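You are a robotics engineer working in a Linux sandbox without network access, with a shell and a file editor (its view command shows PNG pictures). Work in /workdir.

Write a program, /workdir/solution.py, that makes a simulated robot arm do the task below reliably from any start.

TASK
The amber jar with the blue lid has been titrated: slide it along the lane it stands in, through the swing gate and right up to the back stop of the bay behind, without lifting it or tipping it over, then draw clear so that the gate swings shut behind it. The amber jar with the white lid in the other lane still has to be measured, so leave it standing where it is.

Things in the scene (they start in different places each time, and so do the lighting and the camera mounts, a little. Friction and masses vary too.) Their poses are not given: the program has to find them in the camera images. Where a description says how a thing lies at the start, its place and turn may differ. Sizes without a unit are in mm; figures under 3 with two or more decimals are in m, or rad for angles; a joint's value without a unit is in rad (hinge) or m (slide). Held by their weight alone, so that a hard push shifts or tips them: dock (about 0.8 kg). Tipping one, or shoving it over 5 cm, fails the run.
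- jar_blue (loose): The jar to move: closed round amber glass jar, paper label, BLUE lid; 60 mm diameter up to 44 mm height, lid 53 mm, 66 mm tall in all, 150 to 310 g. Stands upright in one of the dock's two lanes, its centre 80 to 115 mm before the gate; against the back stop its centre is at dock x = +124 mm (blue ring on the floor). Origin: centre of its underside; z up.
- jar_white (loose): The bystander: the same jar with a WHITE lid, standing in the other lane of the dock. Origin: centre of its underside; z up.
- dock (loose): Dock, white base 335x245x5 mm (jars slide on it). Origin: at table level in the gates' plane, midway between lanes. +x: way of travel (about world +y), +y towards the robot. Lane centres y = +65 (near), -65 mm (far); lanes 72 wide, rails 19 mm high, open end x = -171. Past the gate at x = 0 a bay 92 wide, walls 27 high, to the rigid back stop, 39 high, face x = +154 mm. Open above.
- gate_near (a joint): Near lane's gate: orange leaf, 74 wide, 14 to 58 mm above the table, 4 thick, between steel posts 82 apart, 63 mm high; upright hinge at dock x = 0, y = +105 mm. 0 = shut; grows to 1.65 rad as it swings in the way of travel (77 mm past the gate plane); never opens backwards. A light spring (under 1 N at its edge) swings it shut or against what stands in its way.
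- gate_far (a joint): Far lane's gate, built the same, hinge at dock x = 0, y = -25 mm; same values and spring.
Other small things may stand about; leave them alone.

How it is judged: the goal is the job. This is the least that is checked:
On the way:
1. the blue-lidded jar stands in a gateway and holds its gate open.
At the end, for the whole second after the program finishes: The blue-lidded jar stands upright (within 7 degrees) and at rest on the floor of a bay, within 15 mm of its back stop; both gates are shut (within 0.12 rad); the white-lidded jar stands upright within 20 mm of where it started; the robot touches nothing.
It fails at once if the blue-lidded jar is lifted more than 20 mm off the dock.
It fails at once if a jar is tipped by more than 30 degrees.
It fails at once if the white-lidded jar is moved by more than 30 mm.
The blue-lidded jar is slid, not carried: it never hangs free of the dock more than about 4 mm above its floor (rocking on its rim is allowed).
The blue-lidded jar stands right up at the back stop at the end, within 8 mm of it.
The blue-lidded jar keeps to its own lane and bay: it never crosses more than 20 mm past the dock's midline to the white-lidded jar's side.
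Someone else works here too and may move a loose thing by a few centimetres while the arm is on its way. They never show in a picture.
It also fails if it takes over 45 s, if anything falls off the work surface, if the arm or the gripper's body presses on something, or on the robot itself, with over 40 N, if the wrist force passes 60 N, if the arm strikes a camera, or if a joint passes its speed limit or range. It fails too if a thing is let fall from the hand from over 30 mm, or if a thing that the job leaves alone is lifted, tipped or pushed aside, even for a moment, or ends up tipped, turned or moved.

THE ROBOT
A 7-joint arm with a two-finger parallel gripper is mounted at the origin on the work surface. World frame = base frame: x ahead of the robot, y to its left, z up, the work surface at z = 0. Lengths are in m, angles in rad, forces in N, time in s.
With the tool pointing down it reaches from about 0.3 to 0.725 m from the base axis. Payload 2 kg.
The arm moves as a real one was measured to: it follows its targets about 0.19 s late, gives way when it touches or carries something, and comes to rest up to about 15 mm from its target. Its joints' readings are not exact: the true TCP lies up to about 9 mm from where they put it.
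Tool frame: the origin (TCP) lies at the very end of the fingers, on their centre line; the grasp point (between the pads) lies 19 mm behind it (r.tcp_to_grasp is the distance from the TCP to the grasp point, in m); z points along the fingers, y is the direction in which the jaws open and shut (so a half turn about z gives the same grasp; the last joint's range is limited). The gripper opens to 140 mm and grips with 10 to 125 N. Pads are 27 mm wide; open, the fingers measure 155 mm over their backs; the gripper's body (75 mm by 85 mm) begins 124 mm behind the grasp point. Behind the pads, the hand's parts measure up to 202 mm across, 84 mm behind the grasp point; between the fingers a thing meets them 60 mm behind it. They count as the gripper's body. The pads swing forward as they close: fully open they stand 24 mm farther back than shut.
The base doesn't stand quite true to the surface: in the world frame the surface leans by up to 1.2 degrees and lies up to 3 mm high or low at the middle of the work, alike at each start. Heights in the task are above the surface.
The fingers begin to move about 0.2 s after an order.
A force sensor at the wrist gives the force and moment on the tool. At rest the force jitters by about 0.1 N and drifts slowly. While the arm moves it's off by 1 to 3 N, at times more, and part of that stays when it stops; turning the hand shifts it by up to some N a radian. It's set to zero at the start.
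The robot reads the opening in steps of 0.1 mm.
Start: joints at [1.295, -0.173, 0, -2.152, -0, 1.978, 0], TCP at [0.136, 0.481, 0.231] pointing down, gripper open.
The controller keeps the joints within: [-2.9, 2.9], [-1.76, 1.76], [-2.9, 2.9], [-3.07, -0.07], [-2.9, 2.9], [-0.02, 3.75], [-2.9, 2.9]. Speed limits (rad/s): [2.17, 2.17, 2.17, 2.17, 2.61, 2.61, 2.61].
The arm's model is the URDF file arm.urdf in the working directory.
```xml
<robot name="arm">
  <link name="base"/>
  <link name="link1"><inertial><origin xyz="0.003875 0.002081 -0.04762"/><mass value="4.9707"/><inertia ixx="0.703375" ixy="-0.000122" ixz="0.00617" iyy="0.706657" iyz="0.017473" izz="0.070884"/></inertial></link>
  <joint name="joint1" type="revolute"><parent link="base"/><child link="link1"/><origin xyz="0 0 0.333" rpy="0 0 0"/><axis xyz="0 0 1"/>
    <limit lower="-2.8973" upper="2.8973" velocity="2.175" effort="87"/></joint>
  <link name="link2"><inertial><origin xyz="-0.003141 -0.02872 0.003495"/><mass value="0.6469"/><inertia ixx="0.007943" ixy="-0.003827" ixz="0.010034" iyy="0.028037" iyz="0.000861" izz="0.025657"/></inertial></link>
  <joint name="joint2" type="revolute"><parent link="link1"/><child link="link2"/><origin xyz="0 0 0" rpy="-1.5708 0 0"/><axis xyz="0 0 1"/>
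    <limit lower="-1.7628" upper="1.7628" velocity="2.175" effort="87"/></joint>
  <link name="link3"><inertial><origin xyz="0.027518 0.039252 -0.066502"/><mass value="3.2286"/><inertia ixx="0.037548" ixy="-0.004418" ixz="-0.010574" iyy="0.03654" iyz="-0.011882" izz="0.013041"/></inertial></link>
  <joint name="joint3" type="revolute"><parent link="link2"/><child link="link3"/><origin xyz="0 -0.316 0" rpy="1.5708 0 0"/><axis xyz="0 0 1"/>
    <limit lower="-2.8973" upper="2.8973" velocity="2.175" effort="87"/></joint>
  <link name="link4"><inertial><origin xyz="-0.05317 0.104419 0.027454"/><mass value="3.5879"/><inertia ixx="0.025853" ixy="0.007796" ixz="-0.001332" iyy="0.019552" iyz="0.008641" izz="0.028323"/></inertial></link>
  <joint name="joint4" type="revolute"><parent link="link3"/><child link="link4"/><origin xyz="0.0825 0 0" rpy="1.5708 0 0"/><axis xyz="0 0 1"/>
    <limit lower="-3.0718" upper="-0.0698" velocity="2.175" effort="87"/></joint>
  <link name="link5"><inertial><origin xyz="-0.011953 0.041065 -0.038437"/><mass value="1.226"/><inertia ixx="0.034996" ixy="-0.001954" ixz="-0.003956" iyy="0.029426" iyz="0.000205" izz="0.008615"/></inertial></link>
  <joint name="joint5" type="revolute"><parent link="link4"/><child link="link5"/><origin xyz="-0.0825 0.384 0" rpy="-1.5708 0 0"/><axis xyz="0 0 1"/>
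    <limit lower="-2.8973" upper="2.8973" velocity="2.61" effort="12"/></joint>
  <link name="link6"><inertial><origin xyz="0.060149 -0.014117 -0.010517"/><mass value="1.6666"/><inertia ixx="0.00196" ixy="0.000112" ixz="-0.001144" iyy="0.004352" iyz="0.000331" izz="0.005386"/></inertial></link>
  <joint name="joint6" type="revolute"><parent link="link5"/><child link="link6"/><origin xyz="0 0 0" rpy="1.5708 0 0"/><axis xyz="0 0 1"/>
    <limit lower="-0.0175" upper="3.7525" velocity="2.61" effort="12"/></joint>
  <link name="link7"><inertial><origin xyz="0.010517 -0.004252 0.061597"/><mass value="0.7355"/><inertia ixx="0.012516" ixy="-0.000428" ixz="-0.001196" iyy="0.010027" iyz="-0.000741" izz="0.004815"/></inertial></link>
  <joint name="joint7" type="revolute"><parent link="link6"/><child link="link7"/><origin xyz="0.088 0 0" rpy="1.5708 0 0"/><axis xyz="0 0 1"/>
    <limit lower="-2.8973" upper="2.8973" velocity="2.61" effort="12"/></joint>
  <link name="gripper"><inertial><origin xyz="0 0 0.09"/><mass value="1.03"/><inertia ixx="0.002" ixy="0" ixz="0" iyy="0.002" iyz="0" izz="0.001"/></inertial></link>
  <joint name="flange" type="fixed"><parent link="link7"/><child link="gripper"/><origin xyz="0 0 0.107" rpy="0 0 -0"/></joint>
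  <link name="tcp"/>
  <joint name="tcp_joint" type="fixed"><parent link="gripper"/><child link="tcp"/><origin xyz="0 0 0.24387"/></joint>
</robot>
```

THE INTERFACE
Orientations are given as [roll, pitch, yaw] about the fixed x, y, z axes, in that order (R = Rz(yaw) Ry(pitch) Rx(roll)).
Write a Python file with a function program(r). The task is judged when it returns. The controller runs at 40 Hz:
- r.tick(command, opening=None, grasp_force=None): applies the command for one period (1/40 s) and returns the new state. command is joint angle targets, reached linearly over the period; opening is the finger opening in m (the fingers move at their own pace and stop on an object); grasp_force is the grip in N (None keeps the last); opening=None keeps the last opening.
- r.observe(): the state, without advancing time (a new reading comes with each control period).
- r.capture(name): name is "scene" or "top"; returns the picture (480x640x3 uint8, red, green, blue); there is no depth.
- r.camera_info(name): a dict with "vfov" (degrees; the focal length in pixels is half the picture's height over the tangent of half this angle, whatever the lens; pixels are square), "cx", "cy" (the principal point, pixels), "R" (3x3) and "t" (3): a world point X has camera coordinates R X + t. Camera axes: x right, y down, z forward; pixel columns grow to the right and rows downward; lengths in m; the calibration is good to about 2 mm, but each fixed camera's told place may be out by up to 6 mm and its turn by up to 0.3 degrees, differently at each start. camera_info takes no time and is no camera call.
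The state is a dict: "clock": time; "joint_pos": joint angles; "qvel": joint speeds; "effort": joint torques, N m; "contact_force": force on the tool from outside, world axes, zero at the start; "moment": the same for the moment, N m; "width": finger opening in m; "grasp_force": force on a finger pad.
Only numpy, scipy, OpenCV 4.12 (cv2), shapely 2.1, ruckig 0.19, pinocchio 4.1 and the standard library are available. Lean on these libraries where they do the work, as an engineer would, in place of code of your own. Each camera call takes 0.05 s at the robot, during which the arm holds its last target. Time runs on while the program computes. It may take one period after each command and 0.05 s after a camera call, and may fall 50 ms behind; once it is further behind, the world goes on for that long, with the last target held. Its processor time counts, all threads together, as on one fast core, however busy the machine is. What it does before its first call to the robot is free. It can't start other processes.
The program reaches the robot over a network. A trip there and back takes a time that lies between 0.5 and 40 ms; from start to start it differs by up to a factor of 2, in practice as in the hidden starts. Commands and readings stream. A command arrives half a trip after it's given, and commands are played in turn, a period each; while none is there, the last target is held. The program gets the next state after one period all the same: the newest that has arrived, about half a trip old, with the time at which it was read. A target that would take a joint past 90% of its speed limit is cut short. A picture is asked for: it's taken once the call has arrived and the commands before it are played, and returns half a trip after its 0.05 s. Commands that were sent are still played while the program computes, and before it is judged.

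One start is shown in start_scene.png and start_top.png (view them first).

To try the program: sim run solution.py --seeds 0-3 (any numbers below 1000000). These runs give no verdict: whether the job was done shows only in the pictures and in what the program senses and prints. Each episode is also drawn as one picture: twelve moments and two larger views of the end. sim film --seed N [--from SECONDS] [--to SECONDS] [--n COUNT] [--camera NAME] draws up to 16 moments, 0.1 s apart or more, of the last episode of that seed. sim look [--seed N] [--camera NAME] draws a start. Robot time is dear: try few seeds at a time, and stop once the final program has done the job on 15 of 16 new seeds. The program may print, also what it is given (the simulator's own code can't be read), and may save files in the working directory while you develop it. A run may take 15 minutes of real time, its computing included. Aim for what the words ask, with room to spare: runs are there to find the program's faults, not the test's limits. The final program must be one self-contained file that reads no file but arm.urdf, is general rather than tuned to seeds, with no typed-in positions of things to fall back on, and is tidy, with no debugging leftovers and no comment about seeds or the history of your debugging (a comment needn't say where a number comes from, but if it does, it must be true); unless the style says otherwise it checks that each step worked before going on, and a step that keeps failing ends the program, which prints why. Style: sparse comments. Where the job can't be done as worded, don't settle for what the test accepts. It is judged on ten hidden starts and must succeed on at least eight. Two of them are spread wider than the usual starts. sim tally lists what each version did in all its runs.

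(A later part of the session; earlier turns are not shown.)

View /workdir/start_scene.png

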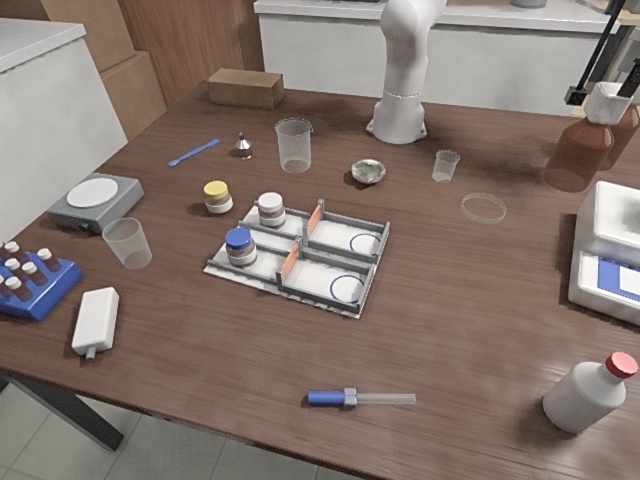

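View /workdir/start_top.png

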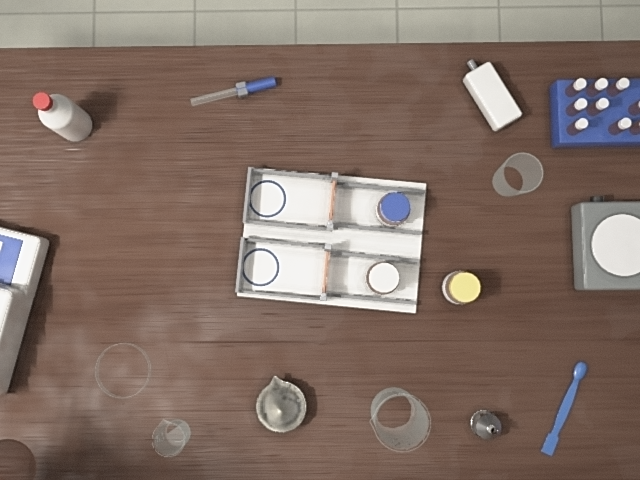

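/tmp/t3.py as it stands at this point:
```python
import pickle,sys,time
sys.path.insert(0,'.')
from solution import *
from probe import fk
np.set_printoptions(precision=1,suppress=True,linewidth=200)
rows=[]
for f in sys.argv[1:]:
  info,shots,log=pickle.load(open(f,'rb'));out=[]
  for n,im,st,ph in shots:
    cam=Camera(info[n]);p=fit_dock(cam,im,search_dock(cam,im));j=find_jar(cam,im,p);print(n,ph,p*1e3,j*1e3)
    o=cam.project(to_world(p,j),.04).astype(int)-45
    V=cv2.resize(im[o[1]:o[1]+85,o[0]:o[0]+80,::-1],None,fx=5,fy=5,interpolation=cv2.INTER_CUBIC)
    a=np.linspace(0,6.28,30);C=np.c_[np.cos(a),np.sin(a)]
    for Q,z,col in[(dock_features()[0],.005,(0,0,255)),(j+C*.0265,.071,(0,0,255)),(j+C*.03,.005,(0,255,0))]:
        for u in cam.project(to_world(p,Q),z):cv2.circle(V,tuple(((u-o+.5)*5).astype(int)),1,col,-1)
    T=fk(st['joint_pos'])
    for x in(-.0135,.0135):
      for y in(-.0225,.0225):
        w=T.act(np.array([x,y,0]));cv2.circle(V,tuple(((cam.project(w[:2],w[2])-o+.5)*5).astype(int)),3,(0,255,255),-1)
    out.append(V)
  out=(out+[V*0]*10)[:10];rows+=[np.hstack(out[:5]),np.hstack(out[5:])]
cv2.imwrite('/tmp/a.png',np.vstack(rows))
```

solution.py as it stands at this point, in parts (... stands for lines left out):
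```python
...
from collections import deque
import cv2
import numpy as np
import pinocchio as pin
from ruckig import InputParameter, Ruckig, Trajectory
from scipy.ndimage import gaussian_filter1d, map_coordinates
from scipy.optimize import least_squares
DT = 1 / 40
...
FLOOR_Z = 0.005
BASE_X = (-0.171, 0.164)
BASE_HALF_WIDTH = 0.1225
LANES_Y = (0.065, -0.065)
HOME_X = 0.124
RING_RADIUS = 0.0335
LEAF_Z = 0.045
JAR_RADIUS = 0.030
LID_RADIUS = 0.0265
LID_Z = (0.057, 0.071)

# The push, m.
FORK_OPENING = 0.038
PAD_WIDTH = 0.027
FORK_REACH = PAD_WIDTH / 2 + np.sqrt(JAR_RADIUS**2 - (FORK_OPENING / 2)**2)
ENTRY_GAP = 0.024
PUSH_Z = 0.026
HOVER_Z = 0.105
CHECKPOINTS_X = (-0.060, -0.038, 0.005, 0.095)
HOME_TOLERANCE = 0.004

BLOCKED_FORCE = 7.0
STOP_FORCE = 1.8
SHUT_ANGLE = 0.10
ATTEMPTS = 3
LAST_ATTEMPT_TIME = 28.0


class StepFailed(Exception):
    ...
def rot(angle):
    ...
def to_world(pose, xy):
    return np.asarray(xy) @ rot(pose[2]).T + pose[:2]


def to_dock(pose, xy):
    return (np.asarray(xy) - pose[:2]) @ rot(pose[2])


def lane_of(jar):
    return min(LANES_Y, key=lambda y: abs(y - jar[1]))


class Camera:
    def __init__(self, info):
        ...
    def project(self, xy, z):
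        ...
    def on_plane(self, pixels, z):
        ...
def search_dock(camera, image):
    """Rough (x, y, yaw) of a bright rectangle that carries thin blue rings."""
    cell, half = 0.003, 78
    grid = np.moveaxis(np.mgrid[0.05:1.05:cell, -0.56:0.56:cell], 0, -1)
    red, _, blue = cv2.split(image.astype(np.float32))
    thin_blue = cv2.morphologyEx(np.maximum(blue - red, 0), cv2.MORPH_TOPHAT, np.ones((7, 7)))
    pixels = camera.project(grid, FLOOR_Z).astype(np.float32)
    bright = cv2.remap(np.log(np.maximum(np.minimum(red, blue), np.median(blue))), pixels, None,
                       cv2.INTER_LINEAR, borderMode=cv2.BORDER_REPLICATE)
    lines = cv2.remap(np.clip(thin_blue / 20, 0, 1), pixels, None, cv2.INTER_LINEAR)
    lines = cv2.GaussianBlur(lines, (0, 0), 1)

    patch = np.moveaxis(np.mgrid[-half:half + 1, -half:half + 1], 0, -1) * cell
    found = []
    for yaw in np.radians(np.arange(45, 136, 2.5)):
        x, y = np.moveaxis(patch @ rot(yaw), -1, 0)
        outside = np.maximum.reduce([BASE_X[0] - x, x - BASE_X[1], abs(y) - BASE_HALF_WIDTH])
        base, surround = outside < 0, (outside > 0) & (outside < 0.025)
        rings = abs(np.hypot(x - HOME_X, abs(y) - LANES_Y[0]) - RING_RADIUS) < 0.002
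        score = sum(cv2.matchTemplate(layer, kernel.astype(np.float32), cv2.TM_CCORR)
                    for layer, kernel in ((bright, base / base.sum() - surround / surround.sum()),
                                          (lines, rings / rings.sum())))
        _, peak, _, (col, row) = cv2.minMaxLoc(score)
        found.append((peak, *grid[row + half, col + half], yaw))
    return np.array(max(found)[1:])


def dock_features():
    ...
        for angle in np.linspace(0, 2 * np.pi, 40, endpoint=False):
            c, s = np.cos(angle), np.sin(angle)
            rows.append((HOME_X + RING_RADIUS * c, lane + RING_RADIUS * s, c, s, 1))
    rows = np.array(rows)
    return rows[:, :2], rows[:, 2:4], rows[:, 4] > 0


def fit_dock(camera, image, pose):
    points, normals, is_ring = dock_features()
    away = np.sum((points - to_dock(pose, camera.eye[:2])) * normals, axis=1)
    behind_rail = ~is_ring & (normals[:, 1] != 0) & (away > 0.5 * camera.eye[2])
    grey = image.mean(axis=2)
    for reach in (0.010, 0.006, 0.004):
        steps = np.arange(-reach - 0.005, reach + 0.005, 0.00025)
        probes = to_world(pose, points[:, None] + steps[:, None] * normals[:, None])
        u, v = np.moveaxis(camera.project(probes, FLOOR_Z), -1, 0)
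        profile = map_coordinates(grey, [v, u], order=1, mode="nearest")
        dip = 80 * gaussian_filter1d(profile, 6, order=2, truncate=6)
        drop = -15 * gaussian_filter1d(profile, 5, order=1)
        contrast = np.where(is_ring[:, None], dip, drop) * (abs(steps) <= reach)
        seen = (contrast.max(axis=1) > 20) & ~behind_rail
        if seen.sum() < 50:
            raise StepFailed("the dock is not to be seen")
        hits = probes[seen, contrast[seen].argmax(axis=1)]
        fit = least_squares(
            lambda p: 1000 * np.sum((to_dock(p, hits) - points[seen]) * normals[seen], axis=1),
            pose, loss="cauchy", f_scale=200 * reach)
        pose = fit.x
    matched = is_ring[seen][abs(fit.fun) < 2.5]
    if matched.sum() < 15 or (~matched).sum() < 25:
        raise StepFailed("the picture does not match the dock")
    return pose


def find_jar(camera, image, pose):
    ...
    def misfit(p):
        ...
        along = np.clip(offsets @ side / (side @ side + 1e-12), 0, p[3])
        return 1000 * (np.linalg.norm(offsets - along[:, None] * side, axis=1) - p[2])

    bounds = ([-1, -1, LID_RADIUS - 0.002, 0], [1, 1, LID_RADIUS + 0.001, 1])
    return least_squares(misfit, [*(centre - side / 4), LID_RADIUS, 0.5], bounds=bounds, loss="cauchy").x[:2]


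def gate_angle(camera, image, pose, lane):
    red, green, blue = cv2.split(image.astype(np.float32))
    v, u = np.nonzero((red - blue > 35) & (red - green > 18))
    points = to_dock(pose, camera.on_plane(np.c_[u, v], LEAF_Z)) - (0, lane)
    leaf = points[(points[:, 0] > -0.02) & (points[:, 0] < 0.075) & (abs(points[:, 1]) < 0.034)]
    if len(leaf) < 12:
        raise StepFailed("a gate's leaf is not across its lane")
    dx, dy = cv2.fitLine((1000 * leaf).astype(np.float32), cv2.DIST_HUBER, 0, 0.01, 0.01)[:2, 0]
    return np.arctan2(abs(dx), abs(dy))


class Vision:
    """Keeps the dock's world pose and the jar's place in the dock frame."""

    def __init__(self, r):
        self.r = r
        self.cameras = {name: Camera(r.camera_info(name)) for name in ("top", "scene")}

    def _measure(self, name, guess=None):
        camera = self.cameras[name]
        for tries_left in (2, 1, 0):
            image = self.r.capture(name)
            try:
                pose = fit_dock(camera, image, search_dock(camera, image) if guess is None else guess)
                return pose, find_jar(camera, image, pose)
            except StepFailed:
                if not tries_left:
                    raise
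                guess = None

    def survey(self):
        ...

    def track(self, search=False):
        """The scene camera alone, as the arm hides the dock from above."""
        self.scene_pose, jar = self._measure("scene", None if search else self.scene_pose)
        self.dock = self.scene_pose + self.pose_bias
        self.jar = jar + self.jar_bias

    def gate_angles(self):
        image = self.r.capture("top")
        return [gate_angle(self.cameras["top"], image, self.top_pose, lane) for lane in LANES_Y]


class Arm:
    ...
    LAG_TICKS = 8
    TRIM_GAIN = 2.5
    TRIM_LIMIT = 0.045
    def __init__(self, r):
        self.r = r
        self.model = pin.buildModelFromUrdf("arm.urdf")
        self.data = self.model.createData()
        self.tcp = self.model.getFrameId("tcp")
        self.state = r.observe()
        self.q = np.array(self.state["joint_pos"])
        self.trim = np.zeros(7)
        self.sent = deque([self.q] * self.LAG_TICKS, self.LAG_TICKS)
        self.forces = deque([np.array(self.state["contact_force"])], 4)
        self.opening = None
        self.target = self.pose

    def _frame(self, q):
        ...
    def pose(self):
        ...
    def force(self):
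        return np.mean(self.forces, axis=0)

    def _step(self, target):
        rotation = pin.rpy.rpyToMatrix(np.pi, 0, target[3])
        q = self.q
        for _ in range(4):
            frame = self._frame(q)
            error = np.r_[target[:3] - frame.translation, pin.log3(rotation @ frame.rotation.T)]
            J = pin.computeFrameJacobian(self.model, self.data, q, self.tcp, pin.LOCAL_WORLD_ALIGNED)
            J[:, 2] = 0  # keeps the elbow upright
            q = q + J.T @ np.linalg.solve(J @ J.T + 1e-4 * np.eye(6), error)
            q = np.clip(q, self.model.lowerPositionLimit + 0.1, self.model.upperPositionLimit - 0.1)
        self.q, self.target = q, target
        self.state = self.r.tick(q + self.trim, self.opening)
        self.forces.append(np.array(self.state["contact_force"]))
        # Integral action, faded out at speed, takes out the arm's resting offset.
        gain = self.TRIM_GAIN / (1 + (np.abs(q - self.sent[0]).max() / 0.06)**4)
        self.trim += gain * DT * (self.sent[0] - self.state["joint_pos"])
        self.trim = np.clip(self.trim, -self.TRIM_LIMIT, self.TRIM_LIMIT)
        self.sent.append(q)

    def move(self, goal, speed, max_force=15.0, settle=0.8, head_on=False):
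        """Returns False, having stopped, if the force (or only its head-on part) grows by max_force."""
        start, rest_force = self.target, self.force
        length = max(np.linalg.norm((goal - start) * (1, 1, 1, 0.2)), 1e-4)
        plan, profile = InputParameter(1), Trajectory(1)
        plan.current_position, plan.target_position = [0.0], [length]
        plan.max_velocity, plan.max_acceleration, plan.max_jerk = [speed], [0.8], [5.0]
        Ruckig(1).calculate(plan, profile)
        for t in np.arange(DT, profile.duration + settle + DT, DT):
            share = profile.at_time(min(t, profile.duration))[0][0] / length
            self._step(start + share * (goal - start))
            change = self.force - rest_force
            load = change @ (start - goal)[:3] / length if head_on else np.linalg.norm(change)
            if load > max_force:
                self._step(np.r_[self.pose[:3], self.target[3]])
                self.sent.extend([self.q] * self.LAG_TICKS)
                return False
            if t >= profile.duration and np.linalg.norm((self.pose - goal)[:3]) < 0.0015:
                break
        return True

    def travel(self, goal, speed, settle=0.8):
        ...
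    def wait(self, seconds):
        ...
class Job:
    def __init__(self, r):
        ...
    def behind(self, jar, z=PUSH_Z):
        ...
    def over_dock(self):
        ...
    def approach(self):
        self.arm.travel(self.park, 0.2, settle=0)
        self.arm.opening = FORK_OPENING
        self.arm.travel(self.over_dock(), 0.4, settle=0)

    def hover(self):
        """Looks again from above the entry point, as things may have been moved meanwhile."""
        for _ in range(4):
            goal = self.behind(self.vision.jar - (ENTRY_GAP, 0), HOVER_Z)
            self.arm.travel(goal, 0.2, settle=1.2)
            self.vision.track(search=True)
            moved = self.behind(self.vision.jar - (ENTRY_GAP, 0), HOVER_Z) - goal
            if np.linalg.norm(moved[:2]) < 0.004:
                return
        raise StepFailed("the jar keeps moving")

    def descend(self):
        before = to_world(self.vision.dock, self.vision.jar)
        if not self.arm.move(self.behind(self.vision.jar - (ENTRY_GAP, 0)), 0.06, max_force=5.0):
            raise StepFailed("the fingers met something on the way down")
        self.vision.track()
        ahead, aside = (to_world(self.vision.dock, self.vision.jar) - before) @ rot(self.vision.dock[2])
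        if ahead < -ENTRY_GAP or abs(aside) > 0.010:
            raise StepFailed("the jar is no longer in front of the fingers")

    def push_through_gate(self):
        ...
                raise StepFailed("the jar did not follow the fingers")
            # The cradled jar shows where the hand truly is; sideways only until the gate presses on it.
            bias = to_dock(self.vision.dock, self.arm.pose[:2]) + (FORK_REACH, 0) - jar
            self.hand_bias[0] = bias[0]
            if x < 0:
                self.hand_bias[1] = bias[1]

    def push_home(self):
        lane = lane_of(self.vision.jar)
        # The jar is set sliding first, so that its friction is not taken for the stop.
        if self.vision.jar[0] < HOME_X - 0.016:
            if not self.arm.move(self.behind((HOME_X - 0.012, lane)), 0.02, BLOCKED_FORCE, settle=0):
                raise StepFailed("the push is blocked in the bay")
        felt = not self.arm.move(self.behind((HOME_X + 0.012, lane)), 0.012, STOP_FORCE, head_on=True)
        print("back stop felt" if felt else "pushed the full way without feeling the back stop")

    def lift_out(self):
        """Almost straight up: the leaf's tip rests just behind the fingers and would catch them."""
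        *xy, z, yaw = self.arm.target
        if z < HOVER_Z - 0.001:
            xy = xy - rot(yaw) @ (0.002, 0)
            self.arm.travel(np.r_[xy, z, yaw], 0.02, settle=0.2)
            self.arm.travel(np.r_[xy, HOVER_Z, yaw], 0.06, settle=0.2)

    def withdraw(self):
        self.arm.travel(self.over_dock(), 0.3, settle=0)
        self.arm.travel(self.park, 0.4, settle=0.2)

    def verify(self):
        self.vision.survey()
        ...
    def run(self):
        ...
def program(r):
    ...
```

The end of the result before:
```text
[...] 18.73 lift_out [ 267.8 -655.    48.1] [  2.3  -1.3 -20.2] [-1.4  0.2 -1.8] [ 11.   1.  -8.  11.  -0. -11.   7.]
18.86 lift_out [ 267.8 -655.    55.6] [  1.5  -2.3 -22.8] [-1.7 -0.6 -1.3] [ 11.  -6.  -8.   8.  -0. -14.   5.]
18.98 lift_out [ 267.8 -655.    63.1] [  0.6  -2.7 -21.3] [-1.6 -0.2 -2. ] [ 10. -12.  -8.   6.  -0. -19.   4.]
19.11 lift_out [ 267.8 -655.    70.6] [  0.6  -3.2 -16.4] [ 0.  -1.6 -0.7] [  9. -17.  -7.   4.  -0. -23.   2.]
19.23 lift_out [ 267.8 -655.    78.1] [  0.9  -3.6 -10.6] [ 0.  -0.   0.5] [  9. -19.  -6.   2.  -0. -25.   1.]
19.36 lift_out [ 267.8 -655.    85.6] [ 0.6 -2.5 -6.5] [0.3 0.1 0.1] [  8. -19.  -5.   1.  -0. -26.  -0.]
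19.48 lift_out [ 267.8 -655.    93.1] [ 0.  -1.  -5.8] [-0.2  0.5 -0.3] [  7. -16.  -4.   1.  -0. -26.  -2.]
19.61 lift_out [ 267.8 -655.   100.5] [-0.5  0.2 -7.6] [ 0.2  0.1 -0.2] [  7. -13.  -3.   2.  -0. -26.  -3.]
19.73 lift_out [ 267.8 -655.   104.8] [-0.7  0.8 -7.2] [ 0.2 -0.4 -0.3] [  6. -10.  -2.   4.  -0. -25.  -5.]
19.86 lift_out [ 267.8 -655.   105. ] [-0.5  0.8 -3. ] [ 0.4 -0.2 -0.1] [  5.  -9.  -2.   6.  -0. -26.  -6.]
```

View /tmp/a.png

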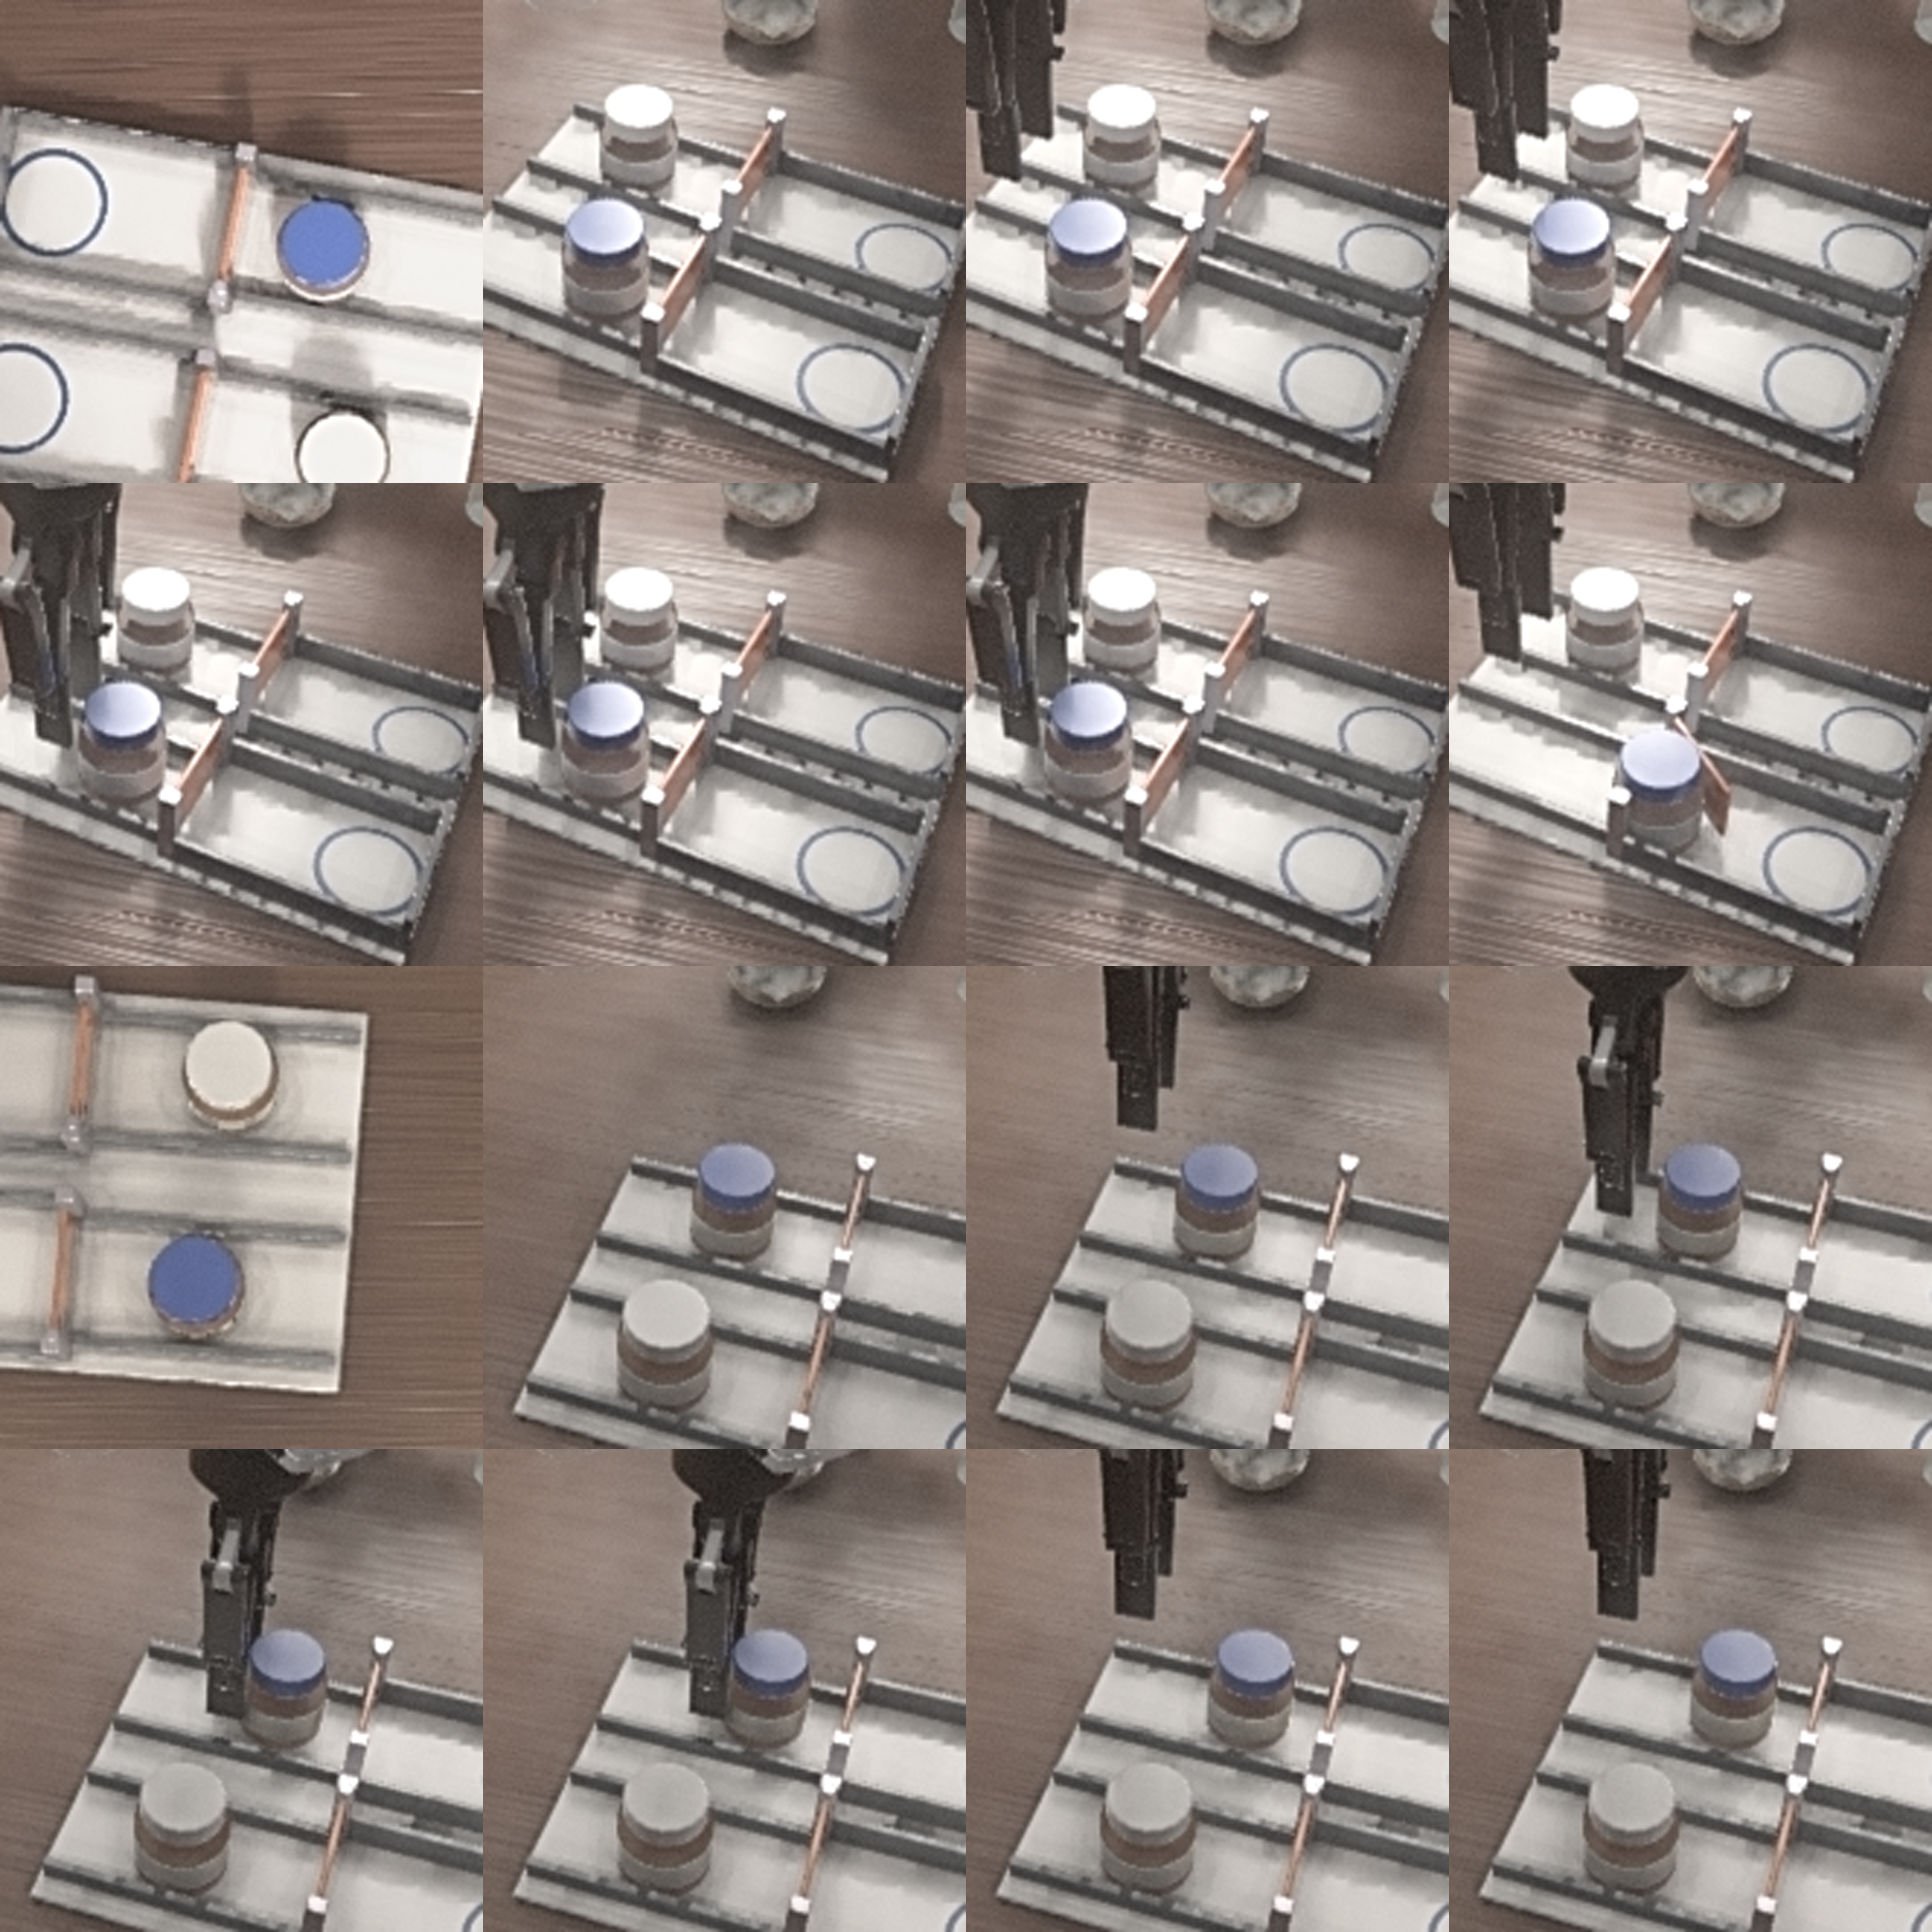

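```bash
cd /workdir; python3 - <<'E'
s=open('solution.py').read()
def rp(a,b):
    global s
    assert a in s,a
    s=s.replace(a,b)
def between(a,b,new):
    global s
    i=s.index(a);j=s.index(b,i);s=s[:i]+new+s[j:]

rp('''def fit_dock(camera, image, pose):
''','''def fit_dock(camera, image, pose):
    """Refines a rough pose; also returns how many features bear it out (0 if too few)."""
''')
rp('''        if seen.sum() < 50:
            raise StepFailed("the dock is not to be seen")
''','''        if seen.sum() < 40:
            return pose, 0
''')
between("    matched = is_ring","def gate_angle",'''    matched = is_ring[seen][abs(fit.fun) < 3]
    return pose, len(matched) if min(matched.sum(), (~matched).sum()) >= 15 else 0


def lid_scores(camera, image, pose):
    """How well a blue lid fits at each place of LID_PLACES.

    Shape counts as well as colour, since glare can bleach the lid's top.
    """
    pixels = camera.project(to_world(pose, LID_GRID), LID_Z[1]).astype(np.float32)
    view = cv2.remap(image.astype(np.float32), pixels, None, cv2.INTER_CUBIC)
    chroma = view @ np.float32([-0.5, -0.5, 1])
    blue = np.clip((chroma - np.percentile(chroma, 70) - 4) / 25, 0, 1)
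    along, across = np.gradient(cv2.GaussianBlur(view, (0, 0), 1), axis=(0, 1))
    edges = np.mean((along + 1j * across)**2, axis=2)  # squared, so that polarity drops out
    edges /= abs(edges) + 25

    # Seen aslant, the lid's side shows as a crescent towards the camera.
    _, _, _, (col, row) = cv2.minMaxLoc(cv2.blur(blue, (35, 35)))
    side = to_dock(pose, camera.eye[:2]) - LID_GRID[row, col]
    side *= np.ptp(LID_Z) / (camera.eye[2] - LID_Z[0])
    x, y = np.mgrid[-LID_MARGIN:LID_MARGIN + 1, -LID_MARGIN:LID_MARGIN + 1] * LID_CELL
    upper = x + 1j * y
    lower = upper - complex(*side)
    top = abs(upper) < LID_RADIUS
    crescent = (abs(lower) < LID_RADIUS) & ~top
    surround = (np.minimum(abs(upper), abs(lower)) < LID_RADIUS + 0.008) & ~top & ~crescent
    fill = top + 3.0 * crescent

    def rim(offset):
        return np.exp(-((abs(offset) - LID_RADIUS) / 0.0012)**2 + 2j * np.angle(offset))

    rims = rim(upper) + rim(lower) * ~top
    rims /= abs(rims).sum()
    layers = ((blue, fill / fill.sum() - surround / surround.sum()),
              (edges.real, rims.real), (edges.imag, rims.imag))
    return sum(correlate(layer, kernel) for layer, kernel in layers)


def best_lid(scores, near=(0, 0), within=np.inf):
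    scores = np.where(np.all(abs(LID_PLACES - near) < within, axis=2), scores, 0)
    if scores.max() < MIN_LID_SCORE:
        raise StepFailed("no blue lid is to be seen on the dock")
    return LID_PLACES[np.unravel_index(scores.argmax(), scores.shape)]


''')
rp('''def lane_of''','''def correlate(layer, kernel):
    return cv2.matchTemplate(layer.astype(np.float32), kernel.astype(np.float32), cv2.TM_CCORR)


def lane_of''')
between("        score = sum(cv2.matchT","        _, peak,",'''        score = (correlate(bright, base / base.sum() - surround / surround.sum())
                 + correlate(lines, rings / rings.sum()))
''')
rp('''
# The push, m.''','''
# Where in the dock frame the lid is looked for.
LID_CELL = 0.001
LID_MARGIN = 55
LID_GRID = np.moveaxis(np.mgrid[-0.23:0.20:LID_CELL, -0.155:0.155:LID_CELL], 0, -1)
LID_PLACES = LID_GRID[LID_MARGIN:-LID_MARGIN, LID_MARGIN:-LID_MARGIN]
MIN_LID_SCORE = 0.4

# The push, m.''')
rp("FORK_OPENING = 0.038\n","FORK_OPENING = 0.038\nRELEASE_OPENING = 0.048\n")
rp("STOP_FORCE = 1.8","STOP_FORCE = 1.0")
rp("BLOCKED_FORCE = 7.0","BLOCKED_FORCE = 5.0")
between("    def _measure","    def gate_angles",'''    def _look(self, name, guess=None, search=True):
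        camera = self.cameras[name]
        for _ in range(3):
            image = self.r.capture(name)
            guesses = [] if guess is None else [guess]
            if search:
                guesses.append(search_dock(camera, image))
            pose, support = max((fit_dock(camera, image, g) for g in guesses), key=lambda fit: fit[1])
            if support:
                return pose, lid_scores(camera, image, pose)
            search = True
        raise StepFailed(f"the dock is not to be seen in the {name} picture")

    def survey(self):
        """Both cameras, with the arm out of the way."""
        self.top_pose, top_scores = self._look("top", self.dock)
        self.scene_pose, scene_scores = self._look("scene", self.top_pose)
        jar = best_lid((top_scores + scene_scores) / 2)
        self.jar = best_lid(top_scores, jar, 0.008)
        self.jar_bias = self.jar - best_lid(scene_scores, jar, 0.008)
        difference = self.top_pose - self.scene_pose
        if np.linalg.norm(difference[:2]) > 0.035:
            raise StepFailed("the two cameras disagree")
        # Weighted to the top camera, which hardly depends on the surface's height.
        self.pose_bias = difference * (0.7, 0.5, 0.9)
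        self.dock = self.scene_pose + self.pose_bias

    def track(self, search=False):
        """The scene camera alone, as the arm hides the dock from above."""
        self.scene_pose, scores = self._look("scene", self.scene_pose, search)
        self.dock = self.scene_pose + self.pose_bias
        self.jar = best_lid(scores, (0, lane_of(self.jar)), (np.inf, 0.03)) + self.jar_bias

''')
rp('''for name in ("top", "scene")}
''','''for name in ("top", "scene")}
        self.dock = None
''')
rp('contact_force"])], 4)','contact_force"])], 40)')
rp('''        return np.mean(self.forces, axis=0)
''','''        return np.mean(list(self.forces)[-4:], axis=0)
''')
rp(''', head_on=False):''',''', stop=lambda: False):''')
rp("if the force (or only its head-on part) grows by max_force.","if the force changes by max_force or stop() holds.")
between("            change = self.force","                self._step(np.r_",'''            if np.linalg.norm(self.force - rest_force) > max_force or stop():
''')
rp("0.06, max_force=5.0)","0.06, BLOCKED_FORCE)")
rp('''        for _ in range(4):
            goal''','''        self.arm.opening = FORK_OPENING
        for _ in range(4):
            goal''')
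between("    def push_home","    def withdraw",'''    def feels_stop(self):
        """A step in the head-on force above the last second's sliding friction."""
        rise = np.median(self.arm.forces, axis=0) - self.arm.force
        return rise[:2] @ rot(self.vision.dock[2])[:, 0] > STOP_FORCE

    def push_home(self):
        beyond = (HOME_X + 0.012, lane_of(self.vision.jar))
        for _ in range(4):
            felt = not self.arm.move(self.behind(beyond), 0.014, BLOCKED_FORCE, stop=self.feels_stop)
            self.vision.track()
            if HOME_X - self.vision.jar[0] < HOME_TOLERANCE:
                print("back stop felt and seen" if felt else "back stop seen but not felt")
                return
            if not felt:
                break
        print("unsure of the back stop; the view from above will tell")

    def lift_out(self):
        """Parts the fingers to free the jar: backing far would catch them on the leaf's tip."""
        *xy, z, yaw = self.arm.target
        if z < HOVER_Z - 0.001:
            xy = xy - rot(yaw) @ (0.002, 0)
            if self.vision.jar[0] > CHECKPOINTS_X[-1]:
                self.arm.opening = RELEASE_OPENING
            self.arm.travel(np.r_[xy, z, yaw], 0.02, settle=0)
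            self.arm.wait(0.4)
            self.arm.travel(np.r_[xy, HOVER_Z, yaw], 0.06, settle=0.2)

''')
open('solution.py','w').write(s)
E
cat > snap.py <<'E'
import pickle
def program(r):
    info={n:r.camera_info(n) for n in('top','scene')}
    pickle.dump((info,[(n,r.capture(n),r.observe(),'run') for n in info],[]),open('data/snap_%d.pkl'%(info['top']['t'][2]*1e6),'wb'))
E
cat > /tmp/t3.py <<'E'
import pickle,sys,time
sys.path.insert(0,'.')
from solution import *
np.set_printoptions(precision=1,suppress=True,linewidth=200)
out=[]
for f in sys.argv[1:]:
  info,shots,log=pickle.load(open(f,'rb'));prev={};last=None;print(f)
  for n,im,st,ph in shots:
    if last==(n,round(float(st['joint_pos'][1]),3)):continue
    last=(n,round(float(st['joint_pos'][1]),3))
    cam=Camera(info[n]);fits=[fit_dock(cam,im,g) for g in [search_dock(cam,im)]+([prev[n]] if n in prev else [])]
    p=prev[n]=max(fits,key=lambda f:f[1])[0];t=time.process_time();sc=lid_scores(cam,im,p);j=LID_PLACES[np.unravel_index(sc.argmax(),sc.shape)]
    print(' ',len(out),n,ph[:8],p*1e3,[f[1] for f in fits],j*1e3,'%.2f next %.2f'%(sc.max(),sc[np.linalg.norm(LID_PLACES-j,axis=2)>.008].max()),'other %.2f'%sc[LID_PLACES[...,1]*j[1]<0].max(),'%.2fs'%(time.process_time()-t),*(['%.3f'%gate_angle(cam,im,p,l) for l in LANES_Y] if n=='top' else []))
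    o=cam.project(to_world(p,j),.05).astype(int)-25
    V=cv2.resize(im[o[1]:o[1]+50,o[0]:o[0]+50,::-1],None,fx=4,fy=4,interpolation=cv2.INTER_CUBIC)
    a=np.linspace(0,6.28,24);C=np.c_[np.cos(a),np.sin(a)]
    for u in cam.project(to_world(p,j+C*.0265),.071):cv2.circle(V,tuple(((u-o+.5)*4).astype(int)),1,(0,0,255),-1)
    cv2.putText(V,str(len(out)),(2,14),0,.5,(0,255,0));out.append(V)
out+=[V*0]*(-len(out)%9)
cv2.imwrite('/tmp/a.png',np.vstack([np.hstack(out[i:i+9]) for i in range(0,len(out),9)]))
E
sim run snap.py --seeds 10-19 | tail -1; python3 /tmp/t3.py data/run_* data/snap_*
```

View /tmp/a.png

```text
10 run
data/run_1108846.pkl
  0 top run [ 649.6   50.8 1508.5] [180] [-80.  66.] 1.25 next 0.87 other 0.87 0.02s 0.003 0.006
  1 scene run [ 646.8   50.  1525.8] [120] [-82.  69.] 1.26 next 0.82 other 0.59 0.02s
  2 scene hover [ 646.8   49.9 1526.7] [122, 122] [-82.  69.] 1.18 next 0.79 other 0.55 0.02s
  3 scene descend [ 646.8   50.  1526. ] [122, 122] [-82.  69.] 1.18 next 0.79 other 0.58 0.02s
  4 scene hover [ 646.9   49.9 1526.5] [122, 124] [-57.  74.] 1.20 next 0.77 other 0.54 0.02s
  5 scene hover [ 646.8   49.9 1526.5] [122, 121] [-57.  74.] 1.21 next 0.77 other 0.54 0.02s
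  6 scene hover [ 646.8   49.8 1526.6] [124, 124] [-57.  74.] 1.21 next 0.77 other 0.54 0.02s
data/run_1122834.pkl
  7 top run [ 602.2  102.1 1434.7] [180] [-87. -65.] 1.34 next 0.92 other 0.72 0.02s 0.001 0.001
  8 scene run [ 593.6  106.8 1452.5] [117] [-89. -62.] 1.30 next 0.83 other 0.80 0.02s
  9 scene hover [ 593.6  107.4 1450.9] [102, 104] [-89. -63.] 1.30 next 0.85 other 0.80 0.02s
  10 scene descend [ 593.6  107.8 1450.7] [110, 110] [-89. -63.] 1.32 next 0.87 other 0.80 0.02s
  11 scene push_thr [ 593.6  106.8 1452.6] [121, 120] [-54. -57.] 1.21 next 0.87 other 0.48 0.02s
  12 scene push_thr [ 593.6  106.8 1452.5] [118, 119] [-42. -61.] 1.25 next 0.89 other 0.50 0.02s
  13 scene push_thr [ 593.6  106.8 1452.6] [117, 117] [  4. -65.] 1.23 next 0.89 other 0.63 0.02s
  14 scene push_thr [ 593.7  106.6 1451.4] [100, 102] [ 95. -63.] 0.85 next 0.59 other 0.55 0.02s
  15 top verify [ 602.   100.9 1435.6] [166, 166] [124. -68.] 1.38 next 0.85 other 0.76 0.02s 0.006 0.005
  16 scene verify [ 593.8  106.6 1451.2] [100, 101] [123. -67.] 1.30 next 0.91 other 0.57 0.02s
  17 top verify [ 602.   100.8 1435.5] [166, 166] [124. -68.] 1.38 next 0.86 other 0.77 0.02s 0.004 0.004
data/run_1144089.pkl
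  18 top run [ 571.2  -37.9 1354.7] [180] [-54. -61.] 1.35 next 1.05 other 0.85 0.02s 0.003 0.002
  19 scene run [ 570.4  -41.  1379.1] [112] [-59. -60.] 1.17 next 0.78 other 0.68 0.02s
  20 scene hover [ 570.4  -40.8 1378.3] [107, 106] [-59. -60.] 1.18 next 0.78 other 0.67 0.02s
  21 scene hover [ 570.4  -40.7 1378.6] [103, 101] [-59. -60.] 1.17 next 0.76 other 0.67 0.02s
  22 scene descend [ 570.4  -40.6 1378.7] [97, 94] [-58. -60.] 1.11 next 0.73 other 0.65 0.02s
  23 scene descend [ 570.4  -40.7 1378.9] [96, 99] [-58. -60.] 1.13 next 0.75 other 0.65 0.02s
  24 scene hover [ 570.5  -40.7 1378.2] [109, 102] [-59. -60.] 1.15 next 0.75 other 0.67 0.02s
  25 scene descend [ 570.5  -40.6 1378.6] [98, 97] [-59. -60.] 1.11 next 0.74 other 0.65 0.02s
  26 scene push_thr [ 570.4  -41.  1379.1] [112, 112] [ 13. -69.] 1.03 next 0.72 other 0.45 0.02s
  27 scene hover [ 570.4  -40.8 1378.3] [56, 101] [ 12. -74.] 1.08 next 0.68 other 0.61 0.02s
  28 scene hover [ 570.4  -40.7 1378.3] [54, 102] [ 12. -74.] 1.08 next 0.69 other 0.60 0.02s
  29 scene hover [ 570.4  -40.8 1378.9] [57, 102] [ 12. -74.] 1.07 next 0.68 other 0.61 0.02s
data/run_1157083.pkl
  30 top run [ 579.8   34.5 1457.6] [180] [-96.  67.] 1.52 next 0.92 other 0.86 0.02s 0.004 0.008
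  31 scene run [ 577.2   31.5 1481.1] [123] [-97.  71.] 1.40 next 0.89 other 0.55 0.02s
  32 scene hover [ 577.1   31.4 1481.4] [126, 126] [-96.  71.] 1.41 next 0.88 other 0.56 0.02s
  33 scene descend [ 577.2   31.7 1479.6] [117, 118] [-97.  71.] 1.39 next 0.87 other 0.56 0.02s
  34 scene push_thr [ 577.1   31.4 1481. ] [125, 125] [-56.  74.] 1.28 next 0.82 other 0.64 0.02s
  35 scene push_thr [ 577.1   31.4 1480.9] [123, 123] [-34.  72.] 1.32 next 0.84 other 0.62 0.02s
  36 scene push_thr [ 577.1   31.5 1480.8] [118, 118] [ 5. 66.] 1.27 next 0.84 other 0.58 0.02s
  37 scene push_thr [ 577.4   31.1 1483.8] [105, 105] [98. 65.] 1.38 next 0.86 other 0.53 0.02s
  38 top verify [ 578.9   40.1 1443.9] [168, 168] [125.  64.] 1.33 next 0.77 other 0.77 0.02s 0.010 0.003
  39 scene verify [ 576.2   37.  1468. ] [113, 113] [126.  66.] 1.32 next 0.89 other 0.42 0.02s
  40 top verify [ 578.9   40.  1443.9] [168, 168] [126.  64.] 1.33 next 0.78 other 0.77 0.02s 0.005 0.003
data/snap_1113810.pkl
  41 top run [ 609.1    9.7 1492.6] [180] [-111.  -64.] 1.44 next 0.93 other 0.84 0.02s 0.029 0.007
  42 scene run [ 614.3   19.8 1503.2] [141] [-111.  -61.] 1.30 next 0.92 other 0.78 0.02s
data/snap_1135159.pkl
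  43 top run [ 527.8   17.1 1754.8] [180] [-92.  64.] 1.47 next 1.07 other 0.86 0.02s 0.006 0.010
  44 scene run [ 524.6   15.2 1770.3] [130] [-91.  66.] 1.35 next 0.90 other 0.54 0.02s
data/snap_1135389.pkl
  45 top run [ 612.8  156.6 1406.7] [140] [-85. -63.] 1.43 next 0.95 other 0.82 0.02s 0.026 0.004
  46 scene run [ 611.4  149.2 1419.5] [138] [-84. -60.] 1.31 next 0.89 other 0.80 0.02s
data/snap_1143129.pkl
  47 top run [ 544.9 -127.5 1393.2] [180] [-98. -62.] 1.43 next 0.94 other 0.81 0.02s 0.004 0.007
  48 scene run [ 548.2 -125.6 1406.6] [119] [-100.  -60.] 1.22 next 0.84 other 0.80 0.02s
data/snap_1145843.pkl
  49 top run [ 560.5   66.2 1354. ] [180] [-96.  68.] 1.32 next 0.98 other 0.79 0.02s 0.024 0.033
  50 scene run [ 547.3   63.  1371.6] [123] [-98.  71.] 1.29 next 0.90 other 0.53 0.02s
data/snap_1153594.pkl
  51 top run [ 535.9  -19.3 1502.1] [179] [-102.   64.] 1.44 next 1.05 other 0.88 0.02s 0.001 0.004
  52 scene run [ 543.5  -22.3 1516.8] [128] [-103.   65.] 1.34 next 0.89 other 0.48 0.02s
data/snap_1155707.pkl
  53 top run [ 667.6  -63.9 1343. ] [180] [-107.   65.] 1.33 next 0.92 other 0.77 0.02s 0.002 0.012
  54 scene run [ 665.6  -63.6 1352.5] [139] [-102.   63.] 1.37 next 0.91 other 0.59 0.02s
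data/snap_1155932.pkl
  55 top run [ 529.8   71.2 1360.4] [180] [-110.   64.] 1.43 next 0.88 other 0.86 0.02s 0.011 0.010
  56 scene run [ 531.6   72.7 1371. ] [127] [-110.   63.] 1.16 next 0.80 other 0.52 0.02s
data/snap_1163752.pkl
  57 top run [ 646.5   57.9 1448.3] [175] [-103.  -68.] 1.35 next 0.90 other 0.78 0.02s 0.003 0.006
  58 scene run [ 634.7   51.5 1458.8] [137] [-103.  -65.] 1.34 next 0.94 other 0.79 0.02s
data/snap_1175476.pkl
  59 top run [ 524.1   88.2 1335.5] [180] [-107.   68.] 1.43 next 0.89 other 0.89 0.02s 0.029 0.019
  60 scene run [ 524.3   85.6 1348.4] [129] [-106.   69.] 1.33 next 0.84 other 0.56 0.02s
```

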